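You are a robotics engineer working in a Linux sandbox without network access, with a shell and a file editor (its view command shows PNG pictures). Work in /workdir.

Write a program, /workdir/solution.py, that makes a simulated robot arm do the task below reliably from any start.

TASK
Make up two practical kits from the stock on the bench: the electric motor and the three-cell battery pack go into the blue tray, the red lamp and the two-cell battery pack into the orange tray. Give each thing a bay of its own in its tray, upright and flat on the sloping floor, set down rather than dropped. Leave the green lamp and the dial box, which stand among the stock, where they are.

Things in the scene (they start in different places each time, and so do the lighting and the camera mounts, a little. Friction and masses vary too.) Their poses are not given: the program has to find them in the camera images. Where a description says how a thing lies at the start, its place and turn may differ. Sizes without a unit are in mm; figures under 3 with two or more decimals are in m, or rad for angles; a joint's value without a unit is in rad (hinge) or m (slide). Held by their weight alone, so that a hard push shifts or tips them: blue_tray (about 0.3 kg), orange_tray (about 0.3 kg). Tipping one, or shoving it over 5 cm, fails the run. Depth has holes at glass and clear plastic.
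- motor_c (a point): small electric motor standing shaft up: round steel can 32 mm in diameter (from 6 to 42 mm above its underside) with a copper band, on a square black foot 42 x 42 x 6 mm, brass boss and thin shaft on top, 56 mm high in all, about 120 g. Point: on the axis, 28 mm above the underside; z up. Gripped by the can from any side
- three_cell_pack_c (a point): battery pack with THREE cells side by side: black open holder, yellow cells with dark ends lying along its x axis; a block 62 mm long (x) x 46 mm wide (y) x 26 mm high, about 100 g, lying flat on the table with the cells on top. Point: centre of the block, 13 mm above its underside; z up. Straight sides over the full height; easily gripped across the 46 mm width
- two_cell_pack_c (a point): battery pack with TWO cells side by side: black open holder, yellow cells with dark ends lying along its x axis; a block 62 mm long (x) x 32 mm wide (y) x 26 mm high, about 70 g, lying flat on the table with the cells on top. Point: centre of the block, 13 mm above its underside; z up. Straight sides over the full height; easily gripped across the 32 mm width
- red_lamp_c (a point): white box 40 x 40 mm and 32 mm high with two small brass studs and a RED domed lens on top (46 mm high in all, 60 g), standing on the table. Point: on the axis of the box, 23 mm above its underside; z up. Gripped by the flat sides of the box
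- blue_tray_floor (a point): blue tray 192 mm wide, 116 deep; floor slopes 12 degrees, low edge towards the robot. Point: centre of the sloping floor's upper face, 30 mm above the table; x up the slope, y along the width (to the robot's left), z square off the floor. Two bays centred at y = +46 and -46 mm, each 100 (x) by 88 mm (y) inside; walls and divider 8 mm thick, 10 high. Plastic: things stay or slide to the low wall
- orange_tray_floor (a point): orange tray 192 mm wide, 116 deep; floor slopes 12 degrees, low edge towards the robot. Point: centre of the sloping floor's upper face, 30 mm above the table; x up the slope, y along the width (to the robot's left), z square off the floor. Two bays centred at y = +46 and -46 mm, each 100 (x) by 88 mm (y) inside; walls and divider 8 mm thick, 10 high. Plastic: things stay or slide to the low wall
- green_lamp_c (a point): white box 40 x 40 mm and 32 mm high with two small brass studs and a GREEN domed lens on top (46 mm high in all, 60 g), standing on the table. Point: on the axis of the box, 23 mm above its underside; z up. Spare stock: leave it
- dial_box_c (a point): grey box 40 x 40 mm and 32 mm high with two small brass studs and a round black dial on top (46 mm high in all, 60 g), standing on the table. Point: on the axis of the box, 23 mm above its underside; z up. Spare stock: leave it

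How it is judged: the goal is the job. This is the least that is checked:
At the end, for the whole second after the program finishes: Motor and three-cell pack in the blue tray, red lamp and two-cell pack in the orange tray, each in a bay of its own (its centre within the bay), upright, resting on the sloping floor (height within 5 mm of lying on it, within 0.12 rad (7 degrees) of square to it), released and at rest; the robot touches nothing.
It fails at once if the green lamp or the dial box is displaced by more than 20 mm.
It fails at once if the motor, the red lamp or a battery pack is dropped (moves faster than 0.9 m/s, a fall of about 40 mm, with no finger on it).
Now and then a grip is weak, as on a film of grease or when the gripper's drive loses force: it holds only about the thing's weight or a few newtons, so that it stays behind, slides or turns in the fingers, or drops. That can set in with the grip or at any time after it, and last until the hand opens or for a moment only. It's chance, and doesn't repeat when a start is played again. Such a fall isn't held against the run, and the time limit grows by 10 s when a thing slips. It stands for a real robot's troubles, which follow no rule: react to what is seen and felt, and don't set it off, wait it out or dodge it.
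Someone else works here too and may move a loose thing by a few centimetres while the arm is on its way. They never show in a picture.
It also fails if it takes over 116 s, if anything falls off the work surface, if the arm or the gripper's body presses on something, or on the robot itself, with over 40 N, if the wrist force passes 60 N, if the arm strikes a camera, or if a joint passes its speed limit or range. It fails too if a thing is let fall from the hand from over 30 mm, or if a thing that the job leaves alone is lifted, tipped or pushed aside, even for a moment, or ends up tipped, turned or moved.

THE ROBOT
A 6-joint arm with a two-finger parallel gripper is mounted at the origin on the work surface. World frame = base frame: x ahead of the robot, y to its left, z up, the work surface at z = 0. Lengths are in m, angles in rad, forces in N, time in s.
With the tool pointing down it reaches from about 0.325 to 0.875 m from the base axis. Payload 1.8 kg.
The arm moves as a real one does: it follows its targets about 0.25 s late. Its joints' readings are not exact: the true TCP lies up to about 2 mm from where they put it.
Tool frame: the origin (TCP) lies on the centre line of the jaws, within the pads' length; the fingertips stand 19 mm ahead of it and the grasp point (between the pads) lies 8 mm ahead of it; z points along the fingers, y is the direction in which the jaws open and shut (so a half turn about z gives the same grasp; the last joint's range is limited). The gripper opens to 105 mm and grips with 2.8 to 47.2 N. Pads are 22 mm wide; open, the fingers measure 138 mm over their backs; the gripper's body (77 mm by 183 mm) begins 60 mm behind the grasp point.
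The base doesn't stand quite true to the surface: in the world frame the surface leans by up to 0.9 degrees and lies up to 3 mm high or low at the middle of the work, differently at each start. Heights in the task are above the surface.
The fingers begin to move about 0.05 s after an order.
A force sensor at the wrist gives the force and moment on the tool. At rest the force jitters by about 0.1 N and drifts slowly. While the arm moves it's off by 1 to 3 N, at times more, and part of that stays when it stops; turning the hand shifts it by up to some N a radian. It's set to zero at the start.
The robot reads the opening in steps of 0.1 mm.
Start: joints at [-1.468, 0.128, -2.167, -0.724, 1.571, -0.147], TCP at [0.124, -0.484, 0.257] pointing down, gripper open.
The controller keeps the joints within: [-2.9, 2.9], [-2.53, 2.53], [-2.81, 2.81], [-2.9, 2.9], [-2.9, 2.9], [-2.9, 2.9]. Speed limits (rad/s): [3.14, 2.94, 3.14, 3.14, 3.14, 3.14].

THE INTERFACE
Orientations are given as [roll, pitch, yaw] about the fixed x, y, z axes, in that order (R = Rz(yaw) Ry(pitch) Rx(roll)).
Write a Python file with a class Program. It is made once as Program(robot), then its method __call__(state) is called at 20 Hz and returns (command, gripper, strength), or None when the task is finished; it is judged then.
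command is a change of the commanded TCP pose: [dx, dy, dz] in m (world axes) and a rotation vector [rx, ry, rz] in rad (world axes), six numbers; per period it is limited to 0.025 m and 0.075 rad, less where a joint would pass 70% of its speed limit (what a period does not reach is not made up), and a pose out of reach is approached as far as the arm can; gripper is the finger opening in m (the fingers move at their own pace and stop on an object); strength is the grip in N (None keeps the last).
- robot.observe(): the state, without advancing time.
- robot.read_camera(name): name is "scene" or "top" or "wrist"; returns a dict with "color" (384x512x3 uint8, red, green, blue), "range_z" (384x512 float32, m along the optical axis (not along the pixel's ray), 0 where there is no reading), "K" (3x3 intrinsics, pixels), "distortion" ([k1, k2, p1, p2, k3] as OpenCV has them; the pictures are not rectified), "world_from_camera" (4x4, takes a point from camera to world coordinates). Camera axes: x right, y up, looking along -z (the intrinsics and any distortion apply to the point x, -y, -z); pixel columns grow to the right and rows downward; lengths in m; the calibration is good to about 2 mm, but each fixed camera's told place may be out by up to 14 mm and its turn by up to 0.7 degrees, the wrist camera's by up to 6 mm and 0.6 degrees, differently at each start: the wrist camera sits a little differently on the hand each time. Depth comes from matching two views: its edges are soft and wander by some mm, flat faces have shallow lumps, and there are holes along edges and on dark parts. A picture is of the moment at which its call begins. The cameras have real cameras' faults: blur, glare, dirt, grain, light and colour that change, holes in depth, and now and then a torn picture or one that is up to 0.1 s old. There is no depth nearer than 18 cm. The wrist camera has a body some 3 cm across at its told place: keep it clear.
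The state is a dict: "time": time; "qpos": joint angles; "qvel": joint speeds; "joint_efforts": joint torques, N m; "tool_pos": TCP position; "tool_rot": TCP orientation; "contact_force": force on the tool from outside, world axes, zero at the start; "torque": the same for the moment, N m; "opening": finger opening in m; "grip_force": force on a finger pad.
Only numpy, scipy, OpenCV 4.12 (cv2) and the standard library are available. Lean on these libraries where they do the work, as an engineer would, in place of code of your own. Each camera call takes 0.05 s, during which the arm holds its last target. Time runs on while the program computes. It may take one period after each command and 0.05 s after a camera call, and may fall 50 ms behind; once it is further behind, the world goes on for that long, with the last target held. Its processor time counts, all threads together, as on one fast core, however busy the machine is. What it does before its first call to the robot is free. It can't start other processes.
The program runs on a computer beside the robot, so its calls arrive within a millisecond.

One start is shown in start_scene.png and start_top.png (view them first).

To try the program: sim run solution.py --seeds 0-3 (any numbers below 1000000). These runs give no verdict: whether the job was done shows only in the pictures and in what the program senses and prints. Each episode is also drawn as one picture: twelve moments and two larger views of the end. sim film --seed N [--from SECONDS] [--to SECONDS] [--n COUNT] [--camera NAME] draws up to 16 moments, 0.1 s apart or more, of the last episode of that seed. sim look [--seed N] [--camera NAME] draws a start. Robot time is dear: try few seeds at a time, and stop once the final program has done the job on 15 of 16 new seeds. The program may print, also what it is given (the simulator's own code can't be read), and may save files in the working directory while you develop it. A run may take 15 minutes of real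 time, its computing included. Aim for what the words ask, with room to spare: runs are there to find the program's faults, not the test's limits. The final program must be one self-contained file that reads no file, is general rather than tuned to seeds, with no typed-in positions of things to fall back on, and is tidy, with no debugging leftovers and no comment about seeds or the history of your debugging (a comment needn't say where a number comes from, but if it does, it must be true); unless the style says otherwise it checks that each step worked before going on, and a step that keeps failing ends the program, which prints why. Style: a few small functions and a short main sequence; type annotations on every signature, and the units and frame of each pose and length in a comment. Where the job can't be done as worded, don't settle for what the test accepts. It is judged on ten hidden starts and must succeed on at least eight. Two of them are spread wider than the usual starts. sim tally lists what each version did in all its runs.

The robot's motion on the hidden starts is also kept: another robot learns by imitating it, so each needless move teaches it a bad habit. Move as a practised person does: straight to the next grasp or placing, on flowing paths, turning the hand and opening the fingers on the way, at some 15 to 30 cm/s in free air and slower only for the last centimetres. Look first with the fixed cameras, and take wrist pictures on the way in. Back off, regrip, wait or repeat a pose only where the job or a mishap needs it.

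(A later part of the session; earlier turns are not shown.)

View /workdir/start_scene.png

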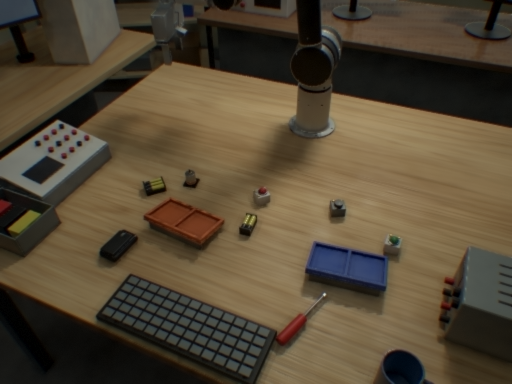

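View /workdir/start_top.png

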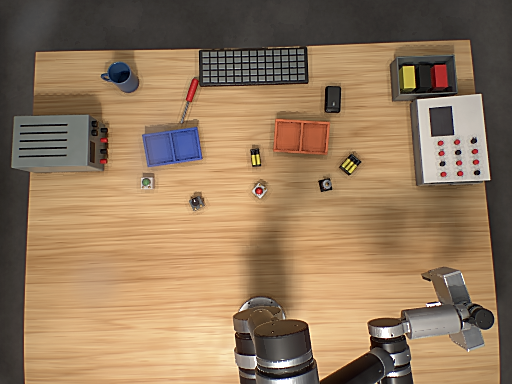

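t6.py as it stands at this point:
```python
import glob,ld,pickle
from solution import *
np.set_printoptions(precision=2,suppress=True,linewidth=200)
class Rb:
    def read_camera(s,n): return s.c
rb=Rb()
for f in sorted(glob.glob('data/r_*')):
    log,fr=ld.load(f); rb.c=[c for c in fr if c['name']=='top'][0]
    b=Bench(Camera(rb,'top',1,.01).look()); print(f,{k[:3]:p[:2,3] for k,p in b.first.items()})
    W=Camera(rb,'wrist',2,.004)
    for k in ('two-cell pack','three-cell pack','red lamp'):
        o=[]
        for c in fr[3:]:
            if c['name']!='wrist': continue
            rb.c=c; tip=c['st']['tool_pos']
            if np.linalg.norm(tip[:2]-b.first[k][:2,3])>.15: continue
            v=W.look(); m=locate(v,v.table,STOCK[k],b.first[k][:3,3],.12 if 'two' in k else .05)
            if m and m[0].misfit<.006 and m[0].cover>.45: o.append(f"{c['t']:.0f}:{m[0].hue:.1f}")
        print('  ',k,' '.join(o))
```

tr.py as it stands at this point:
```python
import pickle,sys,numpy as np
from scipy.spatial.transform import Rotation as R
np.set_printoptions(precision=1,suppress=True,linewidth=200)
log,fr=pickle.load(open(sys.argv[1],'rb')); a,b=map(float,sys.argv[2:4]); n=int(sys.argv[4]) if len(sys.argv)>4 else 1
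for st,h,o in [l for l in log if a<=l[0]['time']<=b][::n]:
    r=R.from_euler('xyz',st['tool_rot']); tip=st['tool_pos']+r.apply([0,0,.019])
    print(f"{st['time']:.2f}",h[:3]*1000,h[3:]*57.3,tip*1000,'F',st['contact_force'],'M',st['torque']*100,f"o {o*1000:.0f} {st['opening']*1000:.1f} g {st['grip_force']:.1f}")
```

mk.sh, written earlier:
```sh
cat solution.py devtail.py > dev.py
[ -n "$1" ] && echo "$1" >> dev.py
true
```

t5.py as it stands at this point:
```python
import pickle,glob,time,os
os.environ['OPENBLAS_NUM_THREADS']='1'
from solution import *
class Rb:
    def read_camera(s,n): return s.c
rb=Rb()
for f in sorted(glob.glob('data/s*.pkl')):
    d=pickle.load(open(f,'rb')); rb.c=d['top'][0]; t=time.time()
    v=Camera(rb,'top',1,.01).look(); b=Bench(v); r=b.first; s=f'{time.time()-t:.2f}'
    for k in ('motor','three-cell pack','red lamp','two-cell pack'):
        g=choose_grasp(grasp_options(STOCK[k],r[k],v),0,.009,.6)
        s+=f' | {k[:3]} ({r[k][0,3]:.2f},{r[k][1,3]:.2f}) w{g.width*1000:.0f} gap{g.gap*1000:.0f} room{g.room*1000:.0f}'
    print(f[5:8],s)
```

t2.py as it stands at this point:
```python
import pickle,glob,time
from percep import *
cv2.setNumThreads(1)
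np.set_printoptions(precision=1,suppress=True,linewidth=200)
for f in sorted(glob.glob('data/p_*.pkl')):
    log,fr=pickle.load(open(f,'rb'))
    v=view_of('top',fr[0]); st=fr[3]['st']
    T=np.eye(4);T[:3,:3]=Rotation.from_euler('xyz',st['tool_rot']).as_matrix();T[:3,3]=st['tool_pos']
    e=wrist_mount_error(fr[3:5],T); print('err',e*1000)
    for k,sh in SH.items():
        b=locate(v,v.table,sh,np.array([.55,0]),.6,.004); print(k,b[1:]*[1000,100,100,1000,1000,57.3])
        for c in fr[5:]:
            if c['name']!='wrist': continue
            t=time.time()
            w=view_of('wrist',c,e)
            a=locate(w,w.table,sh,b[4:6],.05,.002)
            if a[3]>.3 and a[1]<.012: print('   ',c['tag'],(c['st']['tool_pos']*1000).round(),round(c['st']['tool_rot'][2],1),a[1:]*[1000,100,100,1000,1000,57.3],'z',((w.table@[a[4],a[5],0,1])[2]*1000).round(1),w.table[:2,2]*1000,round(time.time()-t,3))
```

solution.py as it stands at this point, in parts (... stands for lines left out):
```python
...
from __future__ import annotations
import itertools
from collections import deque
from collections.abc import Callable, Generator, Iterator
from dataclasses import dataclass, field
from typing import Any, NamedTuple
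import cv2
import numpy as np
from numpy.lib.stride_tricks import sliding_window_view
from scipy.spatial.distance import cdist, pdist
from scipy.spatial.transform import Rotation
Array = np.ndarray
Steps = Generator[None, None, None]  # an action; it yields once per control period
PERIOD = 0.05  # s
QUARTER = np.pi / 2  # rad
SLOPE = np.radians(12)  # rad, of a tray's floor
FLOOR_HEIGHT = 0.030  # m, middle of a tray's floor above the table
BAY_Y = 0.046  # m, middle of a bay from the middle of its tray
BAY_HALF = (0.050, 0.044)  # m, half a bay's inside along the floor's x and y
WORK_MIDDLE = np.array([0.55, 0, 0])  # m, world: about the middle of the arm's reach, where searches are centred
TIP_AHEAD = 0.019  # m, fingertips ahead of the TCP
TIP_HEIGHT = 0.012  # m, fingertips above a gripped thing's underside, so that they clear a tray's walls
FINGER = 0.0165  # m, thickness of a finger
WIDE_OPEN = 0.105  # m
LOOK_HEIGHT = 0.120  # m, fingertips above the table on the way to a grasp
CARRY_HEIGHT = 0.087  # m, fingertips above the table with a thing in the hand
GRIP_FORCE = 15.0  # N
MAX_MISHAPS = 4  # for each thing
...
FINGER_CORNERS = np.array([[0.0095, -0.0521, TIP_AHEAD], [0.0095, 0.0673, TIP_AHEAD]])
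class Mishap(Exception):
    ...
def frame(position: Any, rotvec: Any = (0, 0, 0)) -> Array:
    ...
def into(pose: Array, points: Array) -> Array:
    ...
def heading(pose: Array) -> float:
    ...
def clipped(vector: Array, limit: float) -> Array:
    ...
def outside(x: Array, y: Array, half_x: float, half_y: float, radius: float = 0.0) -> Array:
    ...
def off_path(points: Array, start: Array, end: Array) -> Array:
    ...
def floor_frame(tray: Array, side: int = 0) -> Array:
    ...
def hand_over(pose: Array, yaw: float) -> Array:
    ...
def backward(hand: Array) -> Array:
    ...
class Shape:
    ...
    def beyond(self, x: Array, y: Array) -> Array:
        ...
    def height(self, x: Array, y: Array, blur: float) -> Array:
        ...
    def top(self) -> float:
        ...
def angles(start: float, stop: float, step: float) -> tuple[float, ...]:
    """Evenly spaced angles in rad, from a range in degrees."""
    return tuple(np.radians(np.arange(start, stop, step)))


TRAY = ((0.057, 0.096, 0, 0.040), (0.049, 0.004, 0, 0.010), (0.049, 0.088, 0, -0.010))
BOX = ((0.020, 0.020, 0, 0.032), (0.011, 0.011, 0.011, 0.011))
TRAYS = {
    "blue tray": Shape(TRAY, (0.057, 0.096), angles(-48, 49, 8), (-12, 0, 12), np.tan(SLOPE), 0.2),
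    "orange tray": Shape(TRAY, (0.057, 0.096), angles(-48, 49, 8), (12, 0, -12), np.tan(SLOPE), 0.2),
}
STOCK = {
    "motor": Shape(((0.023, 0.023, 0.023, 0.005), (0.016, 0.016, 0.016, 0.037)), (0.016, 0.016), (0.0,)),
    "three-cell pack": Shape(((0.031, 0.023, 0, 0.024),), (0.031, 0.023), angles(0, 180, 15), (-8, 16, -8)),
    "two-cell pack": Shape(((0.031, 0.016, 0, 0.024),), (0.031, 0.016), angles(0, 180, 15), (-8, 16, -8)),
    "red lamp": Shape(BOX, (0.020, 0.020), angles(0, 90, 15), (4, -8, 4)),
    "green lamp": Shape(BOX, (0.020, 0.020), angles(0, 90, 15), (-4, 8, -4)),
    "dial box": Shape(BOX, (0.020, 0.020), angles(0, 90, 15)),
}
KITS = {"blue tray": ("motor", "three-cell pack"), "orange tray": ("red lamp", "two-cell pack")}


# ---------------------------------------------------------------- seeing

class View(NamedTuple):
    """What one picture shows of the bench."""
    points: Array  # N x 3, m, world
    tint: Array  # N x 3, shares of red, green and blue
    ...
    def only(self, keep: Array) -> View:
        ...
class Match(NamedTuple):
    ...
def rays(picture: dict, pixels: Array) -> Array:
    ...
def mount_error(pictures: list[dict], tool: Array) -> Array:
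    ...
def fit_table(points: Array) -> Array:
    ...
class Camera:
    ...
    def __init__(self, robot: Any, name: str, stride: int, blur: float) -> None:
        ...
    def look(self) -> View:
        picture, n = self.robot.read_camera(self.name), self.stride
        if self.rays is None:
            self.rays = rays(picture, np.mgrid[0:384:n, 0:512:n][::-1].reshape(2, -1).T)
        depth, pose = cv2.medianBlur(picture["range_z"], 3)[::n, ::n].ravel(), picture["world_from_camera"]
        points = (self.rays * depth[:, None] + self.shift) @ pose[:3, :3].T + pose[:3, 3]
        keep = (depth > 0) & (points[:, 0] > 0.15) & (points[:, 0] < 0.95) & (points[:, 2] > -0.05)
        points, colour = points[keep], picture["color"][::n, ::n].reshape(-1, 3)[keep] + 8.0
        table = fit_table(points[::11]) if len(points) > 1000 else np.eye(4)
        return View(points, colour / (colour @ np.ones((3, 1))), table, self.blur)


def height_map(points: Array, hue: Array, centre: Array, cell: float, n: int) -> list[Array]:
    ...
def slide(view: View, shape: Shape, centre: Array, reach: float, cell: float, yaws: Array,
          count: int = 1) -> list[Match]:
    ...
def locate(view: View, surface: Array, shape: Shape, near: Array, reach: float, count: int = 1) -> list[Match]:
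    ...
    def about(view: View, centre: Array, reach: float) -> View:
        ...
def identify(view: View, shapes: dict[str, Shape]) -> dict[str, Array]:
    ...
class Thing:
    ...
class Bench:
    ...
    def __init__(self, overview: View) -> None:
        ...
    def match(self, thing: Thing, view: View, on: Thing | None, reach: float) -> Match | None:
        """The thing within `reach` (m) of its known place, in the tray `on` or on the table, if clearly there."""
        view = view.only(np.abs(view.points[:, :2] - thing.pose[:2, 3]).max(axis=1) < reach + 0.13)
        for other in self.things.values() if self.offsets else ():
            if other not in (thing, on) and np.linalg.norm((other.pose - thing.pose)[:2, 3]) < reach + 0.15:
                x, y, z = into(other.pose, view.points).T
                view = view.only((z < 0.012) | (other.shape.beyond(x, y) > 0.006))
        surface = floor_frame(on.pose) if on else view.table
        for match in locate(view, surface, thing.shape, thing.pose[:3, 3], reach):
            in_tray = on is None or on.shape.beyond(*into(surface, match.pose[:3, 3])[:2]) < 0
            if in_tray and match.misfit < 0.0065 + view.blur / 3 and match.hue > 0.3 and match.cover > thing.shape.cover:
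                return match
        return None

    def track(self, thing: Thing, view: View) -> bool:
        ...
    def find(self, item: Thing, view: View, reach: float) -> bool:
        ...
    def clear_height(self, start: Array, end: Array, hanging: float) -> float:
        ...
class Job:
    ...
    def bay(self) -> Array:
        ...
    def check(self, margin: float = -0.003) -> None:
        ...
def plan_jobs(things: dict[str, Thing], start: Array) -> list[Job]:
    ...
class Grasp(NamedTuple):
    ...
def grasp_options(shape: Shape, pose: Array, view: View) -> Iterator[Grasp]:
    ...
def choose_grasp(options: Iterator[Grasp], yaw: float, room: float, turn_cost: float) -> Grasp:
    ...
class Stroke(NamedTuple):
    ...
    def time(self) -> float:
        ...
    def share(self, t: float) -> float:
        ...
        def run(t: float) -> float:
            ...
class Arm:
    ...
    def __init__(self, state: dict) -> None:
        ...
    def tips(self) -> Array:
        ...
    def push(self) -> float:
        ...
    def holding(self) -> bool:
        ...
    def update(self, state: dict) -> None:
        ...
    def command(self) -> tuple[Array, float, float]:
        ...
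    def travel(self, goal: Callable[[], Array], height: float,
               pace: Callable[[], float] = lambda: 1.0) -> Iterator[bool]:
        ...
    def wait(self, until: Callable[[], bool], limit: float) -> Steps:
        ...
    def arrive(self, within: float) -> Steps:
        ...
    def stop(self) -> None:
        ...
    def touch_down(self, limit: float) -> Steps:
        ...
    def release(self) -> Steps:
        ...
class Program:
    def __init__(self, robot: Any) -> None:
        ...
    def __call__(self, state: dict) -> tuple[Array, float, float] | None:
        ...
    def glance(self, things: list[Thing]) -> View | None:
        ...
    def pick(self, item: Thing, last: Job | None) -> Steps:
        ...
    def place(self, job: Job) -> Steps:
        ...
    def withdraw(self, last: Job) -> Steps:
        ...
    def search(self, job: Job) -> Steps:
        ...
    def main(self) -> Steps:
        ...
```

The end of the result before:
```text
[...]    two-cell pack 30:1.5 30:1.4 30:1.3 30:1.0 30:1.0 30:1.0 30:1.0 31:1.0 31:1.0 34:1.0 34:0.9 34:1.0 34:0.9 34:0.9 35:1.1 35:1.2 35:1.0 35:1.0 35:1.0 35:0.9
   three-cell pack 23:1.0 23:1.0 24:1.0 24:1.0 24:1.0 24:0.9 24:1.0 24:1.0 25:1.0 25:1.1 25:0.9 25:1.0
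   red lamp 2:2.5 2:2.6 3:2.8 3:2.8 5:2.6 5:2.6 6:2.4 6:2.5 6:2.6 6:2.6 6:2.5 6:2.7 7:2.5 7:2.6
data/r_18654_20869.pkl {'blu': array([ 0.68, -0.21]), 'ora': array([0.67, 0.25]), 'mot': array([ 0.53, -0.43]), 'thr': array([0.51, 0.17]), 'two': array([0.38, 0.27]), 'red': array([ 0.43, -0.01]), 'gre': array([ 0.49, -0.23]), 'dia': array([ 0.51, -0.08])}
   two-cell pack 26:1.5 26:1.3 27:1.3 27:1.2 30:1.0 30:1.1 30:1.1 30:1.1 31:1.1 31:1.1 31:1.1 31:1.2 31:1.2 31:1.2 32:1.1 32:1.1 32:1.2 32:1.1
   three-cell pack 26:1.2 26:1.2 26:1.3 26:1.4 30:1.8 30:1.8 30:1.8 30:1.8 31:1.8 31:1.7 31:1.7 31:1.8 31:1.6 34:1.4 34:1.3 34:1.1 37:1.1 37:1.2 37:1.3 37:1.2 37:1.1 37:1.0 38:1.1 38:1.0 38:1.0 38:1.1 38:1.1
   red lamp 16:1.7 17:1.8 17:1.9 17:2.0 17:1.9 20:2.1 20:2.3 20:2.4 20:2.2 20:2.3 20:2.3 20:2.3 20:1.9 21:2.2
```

```bash
cd /workdir; python3 - <<'E'
s=open('solution.py').read()
s=s.replace('''        table = fit_table(points[::11]) if len(points) > 1000 else np.eye(4)
''','''        table = np.eye(4)
        if len(points) > 1000:
            table = fit_table(points[::11])
            colour /= np.median(colour[::11][np.abs(into(table, points[::11])[:, 2]) < 0.005], axis=0)
''')
s=s.replace("shares of red, green and blue","shares of red, green and blue, balanced so that the table is grey")
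s=s.replace("(-12, 0, 12)","(-3, 1, 5)").replace("(12, 0, -12)","(5, 1, -3)")
open('solution.py','w').write(s)
E
python3 t5.py > new2.txt; diff <(cut -c1-3,10- new.txt) <(cut -c1-3,10- new2.txt); python3 t6.py; cat > t7.py <<'E'
import glob,pickle
from solution import *
np.set_printoptions(precision=1,suppress=True,linewidth=200)
class Rb:
    def read_camera(s,n): return s.c
rb=Rb()
for f in sorted(glob.glob('data/s*.pkl')):
    d=pickle.load(open(f,'rb')); rb.c=d['top'][0]; v=Camera(rb,'top',1,.01).look(); r=Bench(v).first
    A=TRAYS|STOCK
    h=lambda a,b: locate(v,v.table,A[a],r[b][:3,3],.01)[0].hue
    print(f[5:8],np.array([h('red lamp',k) for k in('red lamp','dial box','green lamp')]),np.array([h(k,k) for k in('two-cell pack','three-cell pack','blue tray','orange tray')]),np.array([h('blue tray','orange tray')]))
for f in sorted(glob.glob('data/p_*.pkl')):
    log,fr=pickle.load(open(f,'rb')); rb.c=fr[0]; r=Bench(Camera(rb,'top',1,.01).look()).first; W=Camera(rb,'wrist',2,.004)
    for a,k in [(k,k) for k in A]+[('red lamp','dial box')]:
        o=[]
        for c in fr[5:]:
            if c['name']!='wrist': continue
            rb.c=c; w=W.look(); m=locate(w,w.table,A[a],r[k][:3,3],.03)
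            if m and m[0].misfit<.007 and m[0].cover>.45: o.append(m[0].hue)
        print(a,k,np.array(o))
E
python3 t7.py
```

```text
data/r_18583_20868.pkl {'blu': array([ 0.69, -0.17]), 'ora': array([0.56, 0.06]), 'mot': array([ 0.48, -0.12]), 'thr': array([0.4, 0.3]), 'two': array([0.54, 0.37]), 'red': array([ 0.44, -0.4 ]), 'gre': array([0.43, 0.04]), 'dia': array([ 0.42, -0.17])}
   two-cell pack 
   three-cell pack 
   red lamp 
data/r_18618_20864.pkl {'blu': array([ 0.59, -0.09]), 'ora': array([0.68, 0.14]), 'mot': array([ 0.55, -0.3 ]), 'thr': array([0.37, 0.27]), 'two': array([ 0.48, -0.42]), 'red': array([0.58, 0.28]), 'gre': array([ 0.45, -0.08]), 'dia': array([0.47, 0.08])}
   two-cell pack 2:0.2 2:0.3 2:0.1 2:0.8 2:0.8 3:0.5 3:0.6 5:0.9 5:0.8 6:0.8 6:0.8 6:0.8 6:0.9 6:0.8 6:0.8 6:0.8 7:0.5 11:-0.4 11:-0.3 11:-0.4 11:-0.3 11:-0.5 12:-0.5
   three-cell pack 25:0.4 25:0.5 25:0.4 26:0.7
   red lamp 17:0.7 17:1.3 17:1.4 17:1.6 18:1.5 18:1.9
data/r_18638_20865.pkl {'blu': array([0.55, 0.19]), 'ora': array([ 0.64, -0.21]), 'mot': array([ 0.49, -0.04]), 'thr': array([0.42, 0.19]), 'two': array([0.36, 0.36]), 'red': array([ 0.49, -0.31]), 'gre': array([0.45, 0.03]), 'dia': array([ 0.43, -0.18])}
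   two-cell pack 30:2.2 30:2.1 30:1.7 30:1.3 30:1.3 30:1.4 30:1.3 31:1.3 31:1.1 34:1.3 34:1.1 34:1.1 34:1.1 34:1.0 35:1.3 35:1.5 35:1.2 35:1.4 35:1.2 35:1.2
   three-cell pack 23:1.3 23:1.4 24:1.3 24:1.3 24:1.4 24:1.3 24:1.4 24:1.5 25:1.4 25:1.4 25:1.2 25:1.3
   red lamp 2:2.3 2:2.4 3:2.6 3:2.6 5:2.4 5:2.4 6:2.3 6:2.4 6:2.4 6:2.4 6:2.3 6:2.5 7:2.4 7:2.4
data/r_18654_20869.pkl {'blu': array([ 0.68, -0.21]), 'ora': array([0.67, 0.25]), 'mot': array([ 0.53, -0.43]), 'thr': array([0.51, 0.17]), 'two': array([0.38, 0.27]), 'red': array([ 0.43, -0.01]), 'gre': array([ 0.49, -0.23]), 'dia': array([ 0.51, -0.08])}
   two-cell pack 26:2.0 26:1.6 27:1.6 27:1.6 30:1.3 30:1.4 30:1.4 30:1.4 31:1.5 31:1.5 31:1.5 31:1.5 31:1.6 31:1.5 32:1.5 32:1.5 32:1.5 32:1.3
   three-cell pack 26:1.6 26:1.6 26:1.8 26:2.1 30:2.6 30:2.6 30:2.5 30:2.5 31:2.6 31:2.5 31:2.5 31:2.7 31:2.5 34:1.7 34:1.5 34:1.1 37:1.3 37:1.4 37:1.5 37:1.3 37:1.3 37:1.1 38:1.3 38:1.2 38:1.3 38:1.3 38:1.1
   red lamp 16:1.6 17:1.7 17:1.7 17:1.9 17:1.7 20:1.9 20:2.1 20:2.2 20:2.0 20:2.1 20:2.1 20:2.1 20:1.8 21:2.0
s02 [ 1.2  0.6 -1.4] [-0.4  0.5  2.4  1.8] [0.2]
s03 [ 1.7  0.3 -0.9] [0.3 0.3 2.5 1.7] [0.3]
s04 [ 1.9  0.2 -1.6] [0.6 0.5 2.9 1.8] [0.2]
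s05 [ 1.9  0.2 -1.1] [0.4 0.6 2.8 1.8] [0.2]
s06 [ 1.7  0.3 -1.7] [0.8 0.6 3.  1.7] [0.3]
s07 [ 1.5  0.4 -1.6] [0.6 0.8 2.8 1.7] [0.3]
s08 [ 1.5  0.5 -1.2] [0.  0.  2.4 1.4] [0.6]
s09 [ 1.7  0.2 -1.3] [0.7 0.7 2.8 1.9] [0.1]
s0_ [ 1.8  0.2 -1.2] [0.4 0.5 2.5 1.6] [0.4]
s10 [ 1.7  0.2 -1.6] [0.9 0.8 2.8 1.5] [0.5]
s11 [ 0.5  0.2 -0.6] [-0.   0.2  1.8  1.2] [0.8]
s12 [ 1.5  0.2 -1.7] [0.9 0.8 2.9 1.6] [0.4]
s13 [ 1.3  0.3 -1.3] [0.1 0.2 2.5 1.6] [0.4]
s14 [ 1.7  0.2 -1.1] [0.7 0.7 2.8 1.8] [0.2]
s15 [ 1.6  0.2 -1.1] [0.6 0.3 2.8 1.6] [0.4]
s16 [ 1.6  0.3 -1.6] [0.7 0.6 2.9 1.2] [0.8]
s17 [ 1.6  0.2 -1.7] [0.7 0.5 2.7 1.7] [0.3]
s18 [ 1.5  0.2 -1.5] [0.5 0.3 2.9 1.6] [0.4]
s19 [ 1.4  0.4 -1.3] [0.1 0.1 2.6 1.6] [0.4]
s1_ [ 1.8  0.3 -1.6] [0.2 0.1 2.8 1.5] [0.5]
s20 [ 1.8  0.2 -1.2] [0.4 0.6 2.8 1.2] [0.8]
s21 [ 1.7  0.2 -1.8] [0.4 0.3 2.6 1.8] [0.2]
blue tray blue tray []
orange tray orange tray [1.  1.  1.4 2.2 2.3]
motor motor [1. 1. 1. 1. 1. 1. 1.]
three-cell pack three-cell pack []
two-cell pack two-cell pack [-0.1  0.2  0.2]
red lamp red lamp [1.7 1.7 1.6]
green lamp green lamp []
dial box dial box [1.]
red lamp dial box [0.2]
blue tray blue tray [4.  3.8 4.  4.  3.9 4.1]
orange tray orange tray [1.5 2.  2.3]
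motor motor []
three-cell pack three-cell pack []
two-cell pack two-cell pack [0.5 0.8 1.6 0.8 1.1 1.8]
red lamp red lamp [2.4 2.6 2.3 2.4 2.4 2.4]
green lamp green lamp [3.2 2.8 3.1 2.9]
dial box dial box [1. 1. 1. 1. 1. 1. 1.]
red lamp dial box [0.7 0.7 0.6 0.5 0.6 0.6 0.6]
```

```bash
cd /workdir; python3 - <<'E'
s=open('solution.py').read()
s=s.replace("colour / (colour @ np.ones((3, 1)))","colour").replace("[keep] + 8.0","[keep] + 1.0")
s=s.replace("shares of red, green and blue, balanced so that the table is grey","red, green and blue, each as a multiple of the table's")
s=s.replace("(-3, 1, 5)","(0, 1, 1)").replace("(5, 1, -3)","(3, 0, -2)").replace("(0, 1, 1)","(-2, 0, 3)")
s=s.replace("(-8, 16, -8)","(0, 4, -2)").replace("(4, -8, 4)","(3, -3, 0)").replace("(-4, 8, -4)","(-3, 3, 0)")
open('solution.py','w').write(s)
E
python3 t5.py > new2.txt; diff <(cut -c1-3,10- new.txt) <(cut -c1-3,10- new2.txt); python3 t6.py | grep -v data;python3 t7.py
```

```text
   two-cell pack 
   three-cell pack 
   red lamp 
   two-cell pack 2:1.7 2:1.7 2:1.6 2:1.8 2:1.8 3:1.7 3:1.7 5:1.8 5:1.8 6:1.8 6:1.8 6:1.8 6:1.8 6:1.8 6:1.8 6:1.7 7:1.7 11:0.4 11:0.4 11:0.3 11:0.5 11:0.2 12:0.3
   three-cell pack 25:2.0 25:2.0 25:1.9 26:2.0
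   red lamp 17:0.4 17:1.0 17:1.1 17:1.2 18:1.1 18:0.8
   two-cell pack 30:3.8 30:3.9 30:3.2 30:3.2 30:3.4 30:3.1 30:2.8 31:3.0 31:3.1 34:3.1 34:3.2 34:3.0 34:3.2 34:3.0 35:3.1 35:3.7 35:3.3 35:2.8 35:2.9 35:3.0
   three-cell pack 23:2.5 23:2.2 24:2.8 24:2.8 24:2.5 24:2.3 24:2.4 24:2.3 25:2.8 25:2.8 25:2.7 25:2.4
   red lamp 2:1.6 2:1.7 3:2.1 3:2.2 5:2.1 5:1.9 6:1.5 6:1.7 6:2.2 6:2.2 6:1.6 6:2.1 7:1.9 7:1.7
   two-cell pack 26:3.0 26:2.5 27:2.5 27:2.5 30:2.2 30:2.2 30:2.2 30:2.3 31:2.3 31:2.3 31:2.4 31:2.4 31:2.4 31:2.3 32:2.4 32:2.4 32:2.6 32:2.4
   three-cell pack 26:2.3 26:2.2 26:2.0 26:1.8 30:3.0 30:3.0 30:2.9 30:2.9 31:2.9 31:2.8 31:2.7 31:2.3 31:2.0 34:2.3 34:2.2 34:1.9 37:2.0 37:2.2 37:2.3 37:2.1 37:2.1 37:1.9 38:2.1 38:2.0 38:2.1 38:2.1 38:1.9
   red lamp 16:1.2 17:1.3 17:1.4 17:1.5 17:1.4 20:1.5 20:1.6 20:1.7 20:1.6 20:1.7 20:1.7 20:1.6 20:1.4 21:1.6
s02 [ 1.2  0.2 -0.8] [1.8 1.5 2.8 1.8] [-0.4]
s03 [ 1.7 -0.2 -1.1] [1.7 1.6 3.4 1.8] [-0.2]
s04 [ 1.9 -0.2 -1.3] [2.  1.7 4.1 2.1] [-0.4]
s05 [ 1.5 -0.2 -1.2] [1.7 1.7 3.5 1.8] [-0.4]
s06 [ 1.4 -0.2 -1.6] [2.3 2.  4.  1.9] [-0.2]
s07 [ 1.2 -0.1 -1.5] [2.  1.7 3.2 2.2] [-0.3]
s08 [ 1.4  0.  -1.2] [1.6 1.6 2.9 1.5] [0.2]
s09 [ 1.2 -0.1 -1.6] [2.2 2.1 3.7 2.2] [-0.6]
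s0_ [ 1.6 -0.2 -1.3] [2.  2.1 3.9 1.8] [-0.1]
s10 [ 1.6 -0.2 -1.4] [2.2 1.9 3.8 1.8] [0.1]
s11 [ 0.4 -0.2 -0.8] [1.4 1.7 2.5 1.3] [0.6]
s12 [ 1.5 -0.3 -1.7] [2.3 2.  3.9 1.9] [-0.]
s13 [ 1.5 -0.1 -1.3] [1.9 1.9 3.7 1.8] [-0.1]
s14 [ 1.7 -0.4 -1.4] [2.1 2.1 4.3 2.1] [-0.4]
s15 [ 1.6 -0.3 -1.3] [1.9 1.9 3.4 1.8] [-0.]
s16 [ 1.8 -0.3 -1.4] [2.  2.  4.  1.5] [0.7]
s17 [ 1.7 -0.2 -1.9] [1.9 1.7 3.5 1.9] [-0.3]
s18 [ 1.5 -0.4 -1.3] [2.  1.9 3.6 2. ] [-0.1]
s19 [ 1.5 -0.1 -1.5] [1.6 1.6 3.6 1.7] [-0.1]
s1_ [ 1.7 -0.2 -1.2] [2.1 2.  3.8 1.9] [0.]
s20 [ 2.1 -0.3 -1.5] [2.4 1.9 5.1 1.8] [0.8]
s21 [ 1.6 -0.2 -1.3] [1.9 1.7 3.4 2.1] [-0.4]
blue tray blue tray []
orange tray orange tray [0.9 1.  1.4 2.2 2.3]
motor motor [1. 1. 1. 1. 1. 1. 1.]
three-cell pack three-cell pack []
two-cell pack two-cell pack [1.7 1.7 1.7]
red lamp red lamp [1.9 1.8 1.7]
green lamp green lamp []
dial box dial box [1.]
red lamp dial box [0.]
blue tray blue tray [7.  6.2 7.  7.5 6.3 4.5]
orange tray orange tray [2.5 2.7 2.5]
motor motor []
three-cell pack three-cell pack []
two-cell pack two-cell pack [2.8 2.9 3.1 2.9 2.5 2. ]
red lamp red lamp [2.1 2.2 1.6 1.8 1.8 1.6]
green lamp green lamp [1.3 1.1 1.3 1.5]
dial box dial box [1. 1. 1. 1. 1. 1. 1.]
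red lamp dial box [-0.  -0.1 -0.1 -0.1 -0.1 -0.1 -0. ]
```

```bash
cd /workdir; sed -i 's/(0, 4, -2)/(0, 2.4, -1.2)/; s/(3, -3, 0)/(4, -4, 0)/; s/(-3, 3, 0)/(-4, 4, 0)/; s/match.hue > 0.3/match.hue > 0.45/' solution.py; mkdir -p old; mv data/r_* old/; sh mk.sh; sim run dev.py --seeds 100-111 | grep -v drawn
```

```text
seed 100: ran (25.97 s, 0.38 s of it while the program computed)
  peaks (forces smoothed over 0.04 s; joint_speed as a share of its limit): {'wrist_N': 9.38, 'joint_speed': 0.49}
  printed:
    end 24.5 [('motor', 'b', 1, [-2, -51]), ('three', 'b', 3, [0, 44]), ('two-c', 'o', 1, [1, -49]), ('red l', 'o', 1, [0, 46])] weak []
    data/r_19046_11558.pkl
seed 101: ran (30.02 s, 0.33 s of it while the program computed)
  peaks (forces smoothed over 0.04 s; joint_speed as a share of its limit): {'wrist_N': 10.58, 'joint_speed': 0.28}
  printed:
    9.0-9.6 place two-cell pack MISHAP it slipped out of the fingers
    two-cell pack: it slipped out of the fingers
    9.6-10.7 search two-cell pack 
    end 28.6 [('motor', 'b', 3, [2, 46]), ('three', 'b', 1, [-1, -47]), ('two-c', 'o', 1, [2, 44]), ('red l', 'o', 1, [1, -49])] weak [9.21]
    data/r_19070_11557.pkl
seed 102: ran (27.51 s, 0.36 s of it while the program computed)
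  peaks (forces smoothed over 0.04 s; joint_speed as a share of its limit): {'wrist_N': 8.68, 'joint_speed': 0.29}; upsets: ['motor was moved 26 mm at 2.0 s']
  printed:
    end 26.1 [('motor', 'b', 3, [3, -48]), ('three', 'b', 1, [-1, 50]), ('two-c', 'o', 1, [0, 46]), ('red l', 'o', 1, [0, -46])] weak []
    data/r_19055_11561.pkl
seed 103: ran (27.41 s, 0.31 s of it while the program computed)
  peaks (forces smoothed over 0.04 s; joint_speed as a share of its limit): {'wrist_N': 9.62, 'joint_speed': 0.29}; upsets: ['motor was moved 18 mm at 7.1 s']
  printed:
    end 25.9 [('motor', 'b', 1, [1, -46]), ('three', 'b', 1, [0, 47]), ('two-c', 'o', 3, [0, 44]), ('red l', 'o', 1, [0, -49])] weak []
    data/r_19056_11562.pkl
seed 104: ran (28.75 s, 0.35 s of it while the program computed)
  peaks (forces smoothed over 0.04 s; joint_speed as a share of its limit): {'wrist_N': 10.51, 'joint_speed': 0.46}
  printed:
    end 27.3 [('motor', 'b', 3, [4, -48]), ('three', 'b', 1, [-3, 51]), ('two-c', 'o', 1, [-4, 50]), ('red l', 'o', 1, [2, -48])] weak []
    data/r_19167_25212.pkl
seed 105: ran (26.42 s, 0.33 s of it while the program computed)
  peaks (forces smoothed over 0.04 s; joint_speed as a share of its limit): {'wrist_N': 9.44, 'joint_speed': 0.3}; upsets: ['motor was moved 29 mm at 8.1 s']
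  printed:
    end 25.0 [('motor', 'b', 1, [2, 46]), ('three', 'b', 1, [-1, -48]), ('two-c', 'o', 3, [2, -46]), ('red l', 'o', 1, [-1, 50])] weak []
    data/r_19172_25948.pkl
seed 106: ran (26.44 s, 0.34 s of it while the program computed)
  peaks (forces smoothed over 0.04 s; joint_speed as a share of its limit): {'wrist_N': 10.97, 'joint_speed': 0.32}
  printed:
    end 25.0 [('motor', 'b', 3, [0, -49]), ('three', 'b', 1, [0, 46]), ('two-c', 'o', 1, [-1, -49]), ('red l', 'o', 1, [2, 46])] weak []
    data/r_19166_26026.pkl
seed 107: ran (28.52 s, 0.33 s of it while the program computed)
  peaks (forces smoothed over 0.04 s; joint_speed as a share of its limit): {'wrist_N': 8.91, 'joint_speed': 0.26}
  printed:
    9.1-9.7 place red lamp MISHAP it slipped out of the fingers
    red lamp: it slipped out of the fingers
    9.7-10.9 search red lamp 
    end 27.0 [('motor', 'b', 1, [2, -49]), ('three', 'b', 3, [2, 46]), ('two-c', 'o', 1, [1, -48]), ('red l', 'o', 1, [2, 46])] weak [9.29]
    data/r_19207_27393.pkl
seed 108: ran (33.69 s, 0.39 s of it while the program computed)
  peaks (forces smoothed over 0.04 s; joint_speed as a share of its limit): {'wrist_N': 10.08, 'joint_speed': 0.28}; upsets: ['motor was moved 27 mm at 21.7 s']
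  printed:
    23.6-24.4 place motor MISHAP it slipped out of the fingers
    motor: it slipped out of the fingers
    24.4-25.4 search motor 
    end 32.2 [('motor', 'b', 3, [2, 44]), ('three', 'b', 1, [7, -49]), ('two-c', 'o', 1, [1, -48]), ('red l', 'o', 1, [2, 44])] weak [23.85]
    data/r_19317_7155.pkl
seed 109: ran (25.32 s, 0.47 s of it while the program computed)
  peaks (forces smoothed over 0.04 s; joint_speed as a share of its limit): {'wrist_N': 8.97, 'joint_speed': 0.33}
  printed:
    end 23.9 [('motor', 'b', 3, [2, 46]), ('three', 'b', 1, [2, -47]), ('two-c', 'o', 1, [2, 46]), ('red l', 'o', 1, [1, -47])] weak []
    data/r_19289_7184.pkl
seed 110: ran (28.9 s, 0.5 s of it while the program computed)
  peaks (forces smoothed over 0.04 s; joint_speed as a share of its limit): {'wrist_N': 7.9, 'joint_speed': 0.37}
  printed:
    end 27.4 [('motor', 'b', 3, [3, -51]), ('three', 'b', 1, [1, 46]), ('two-c', 'o', 1, [2, 46]), ('red l', 'o', 1, [-2, -47])] weak []
    data/r_19306_7605.pkl
seed 111: ran (30.76 s, 0.36 s of it while the program computed)
  peaks (forces smoothed over 0.04 s; joint_speed as a share of its limit): {'wrist_N': 8.67, 'joint_speed': 0.3}
  printed:
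    19.3-20.3 place red lamp MISHAP it slipped out of the fingers
    red lamp: it slipped out of the fingers
    20.3-21.6 search red lamp 
    end 29.3 [('motor', 'b', 1, [4, 44]), ('three', 'b', 1, [1, -51]), ('two-c', 'o', 1, [1, -48]), ('red l', 'o', 3, [2, 42])] weak [20.02, 24.18]
    data/r_19359_12121.pkl
12 run
```

```bash
cd /workdir; ls pics | grep _10[0-9] | head -3; cat > ends.py <<'E'
import cv2,numpy as np,sys,glob,os
ims=[]
for s in range(int(sys.argv[1]),int(sys.argv[2])+1):
    f=max(glob.glob(f'pics/film_*_{s}.png'),key=os.path.getmtime); im=cv2.imread(f)
    a=cv2.resize(im[675:1125,:600],(320,240)); b=cv2.resize(im[800:960,740:1060],(480,240),interpolation=cv2.INTER_CUBIC); c=cv2.resize(im[530:640,960:1150],(414,240),interpolation=cv2.INTER_CUBIC)
    r=np.hstack([a,b]); cv2.putText(r,str(s),(5,20),0,.7,(255,255,255),2); ims.append(r)
while len(ims)%2: ims.append(ims[0]*0)
cv2.imwrite('a.png',np.vstack([np.hstack(ims[i:i+2]) for i in range(0,len(ims),2)]))
E
python3 ends.py 100 111
cat > plot.py <<'E'
import pickle,sys,numpy as np,cv2
from scipy.spatial.transform import Rotation as R
rows=[]
for f in sys.argv[1:]:
    log,_=pickle.load(open(f,'rb'))
    t=np.array([l[0]['time'] for l in log]); p=np.array([l[0]['tool_pos'] for l in log]); o=np.array([l[0]['opening'] for l in log]); yaw=np.unwrap([l[0]['tool_rot'][2] for l in log])
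    v=np.r_[0,np.linalg.norm(np.diff(p,axis=0),axis=1)/np.diff(t)]
    im=np.full((330,1900,3),255,'u1')
    for k in range(0,33): cv2.line(im,(k*48,0),(k*48,330),(230,230,230))
    for k in range(0,4): cv2.line(im,(0,320-k*90),(1570,320-k*90),(230,230,230))
    for y,c in ((v,(0,0,255)),(p[:,2],(255,0,0)),(o,(0,150,0)),(yaw*.08+.17,(150,150,150))):
        cv2.polylines(im,[np.c_[t*48,320-y*900].astype(int)],False,c,1,cv2.LINE_AA)
    cv2.polylines(im,[np.c_[1730-p[:,1]*320,320-p[:,0]*400].astype(int)],False,(0,0,0),1,cv2.LINE_AA)
    rows.append(im); print(f,'still share',np.mean(v<.01).round(2),'vmax',v.max().round(2))
cv2.imwrite('b.png',np.vstack(rows))
E
python3 plot.py data/r_19046_11558.pkl data/r_19167_25212.pkl data/r_19317_7155.pkl data/r_19359_12121.pkl; python3 tr.py data/r_19359_12121.pkl 19.9 20.4;python3 tr.py data/r_19359_12121.pkl 24 25.5 2
```

View /workdir/a.png

View /workdir/b.png

```text
film_51_100.png
film_51_101.png
film_51_102.png
data/r_19046_11558.pkl still share 0.12 vmax 0.29
data/r_19167_25212.pkl still share 0.11 vmax 0.29
data/r_19317_7155.pkl still share 0.12 vmax 0.29
data/r_19359_12121.pkl still share 0.13 vmax 0.29
19.93 [439.  240.5  88.9] [ -0.3  -0.8 -20.7] [435.2 266.3  52. ] F [ 0.   1.1 -0.1] M [ 0.1 -1.7 -0.8] o 0 40.0 g 15.0
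19.98 [441.3 230.7  89.1] [ -0.4  -1.1 -20.4] [435.5 266.4  61.8] F [ 0.4  2.1 -0.8] M [ 6.2  1.  -0.4] o 0 40.0 g 15.0
20.02 [444.  219.4  89.1] [ -0.4  -1.4 -20.1] [436.  265.3  70.6] F [ 1.1  2.2 -0.4] M [ 5.8  1.2 -0.9] o 0 40.0 g 5.6
20.07 [446.8 207.   89.9] [ -0.4  -1.7 -19.7] [437.  262.3  77.9] F [-0.1  2.5 -0.1] M [ 5.1  0.8 -0.3] o 0 40.0 g 4.6
20.12 [449.7 193.8  90.6] [ -0.5  -2.1 -19.3] [438.3 257.4  83.2] F [-0.1  2.3  1. ] M [ 5.7  0.3 -1.1] o 0 40.0 g 4.5
20.18 [452.8 180.2  91.3] [ -0.6  -2.4 -18.9] [439.9 250.4  86.5] F [-0.7  1.7  1.5] M [ 3.3 -2.1 -0.6] o 0 26.3 g 0.0
20.23 [452.8 180.2  91.3] [ -0.6  -2.4 -18.9] [440.8 241.5  87.4] F [-1.6  1.6  0.6] M [ 3.5 -1.3 -0.5] o 0 10.0 g 0.0
20.27 [452.8 180.2  91.3] [ -0.6  -2.4 -18.9] [442.  231.2  87.4] F [-2.   1.8 -0.3] M [ 1.7  1.5 -1.2] o 0 3.5 g 0.0
20.32 [452.8 180.2  91.5] [ -0.6  -2.4 -18.9] [444.3 220.3  88. ] F [-1.1  0.4  0.4] M [-1.7 -0.6 -0.6] o 105 1.2 g 0.0
20.38 [452.7 180.2  92.8] [ -0.6  -2.4 -18.9] [446.7 210.   88.5] F [-1.5 -0.1 -0.3] M [-6.6 -1.5 -0.4] o 105 0.5 g 0.0
24.02 [429.8 260.4  16.3] [-0.  -0.1 12.4] [430.2 260.4  13.6] F [-3.2  1.6  6.5] M [ 4.3 29.1 -0.8] o 0 40.0 g 15.0
24.12 [429.8 260.5  29.5] [-0.  -0.1 12.4] [430.2 260.3  13.5] F [-1.5  1.3  0.4] M [ 0.4 -4.7 -0.2] o 0 40.0 g 10.9
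24.23 [429.8 260.2  50. ] [-0.  -0.1 12.4] [430.2 260.2  13.6] F [-1.1  1.8 -0.1] M [ 0.3 -4.6 -1. ] o 0 40.0 g 8.1
24.32 [430.5 257.5  70.7] [-0.  -0.2 12.2] [429.5 259.8  18.1] F [-2.   1.7 -1.4] M [-2.  -0.9 -1.3] o 0 40.0 g 8.1
24.43 [432.4 249.3  84.5] [-0.1 -0.4 11.8] [432.2 260.7  33.3] F [-2.9  2.3 -1. ] M [ 0.4 -2.7 -0.5] o 0 40.0 g 8.1
24.52 [435.9 234.6  89.8] [-0.1 -0.8 11.2] [434.7 260.3  53.4] F [-0.5  2.7 -0.4] M [ 3.3 -2.4 -1.2] o 0 40.0 g 8.1
24.62 [441.  213.6  90.7] [-0.2 -1.4 10.2] [437.  256.4  72.1] F [-1.2  1.9  0.4] M [ 2.6 -0.9 -0.2] o 0 40.0 g 8.1
24.73 [447.1 188.   91.5] [-0.3 -2.1  9. ] [439.8 247.5  85. ] F [-2.2  2.   0.4] M [ 5.4 -1.1 -0.8] o 0 40.0 g 8.1
24.82 [453.6 160.9  92.3] [-0.5 -2.8  7.7] [441.7 230.9  89.3] F [-1.4  0.6  0.9] M [ 3.  -0.6 -0.7] o 0 40.0 g 8.1
24.93 [460.2 133.8  93.2] [-0.6 -3.6  6.5] [444.6 209.3  89.5] F [-0.7  1.4 -0.7] M [ 1.3  0.1 -1.1] o 0 40.0 g 8.1
25.02 [466.7 106.6  94. ] [-0.7 -4.3  5.2] [450.6 185.   90.6] F [-1.1  1.7  1.5] M [ 0.5  0.1 -1.2] o 0 40.0 g 8.1
25.12 [473.2  79.4  94.9] [-0.8 -5.1  4. ] [457.2 159.1  92.3] F [-2.1  1.7 -0.7] M [0.1 2.  0. ] o 0 40.0 g 8.1
25.23 [479.7  52.3  95.7] [-0.9 -5.8  2.7] [464.5 132.5  95.2] F [-2.4  1.2 -0.4] M [ 0.   3.4 -1.4] o 0 40.0 g 8.1
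25.32 [486.2  25.1  96.6] [-1.1 -6.6  1.5] [471.9 105.4  98. ] F [-1.4  0.5 -0.7] M [ 0.5  3.6 -0.8] o 0 40.0 g 8.1
25.43 [492.7  -2.   97.4] [-1.2 -7.3  0.2] [478.4  77.7  99.1] F [-1.1  2.2 -1.1] M [ 0.8  5.4 -1.2] o 0 40.0 g 8.1
```

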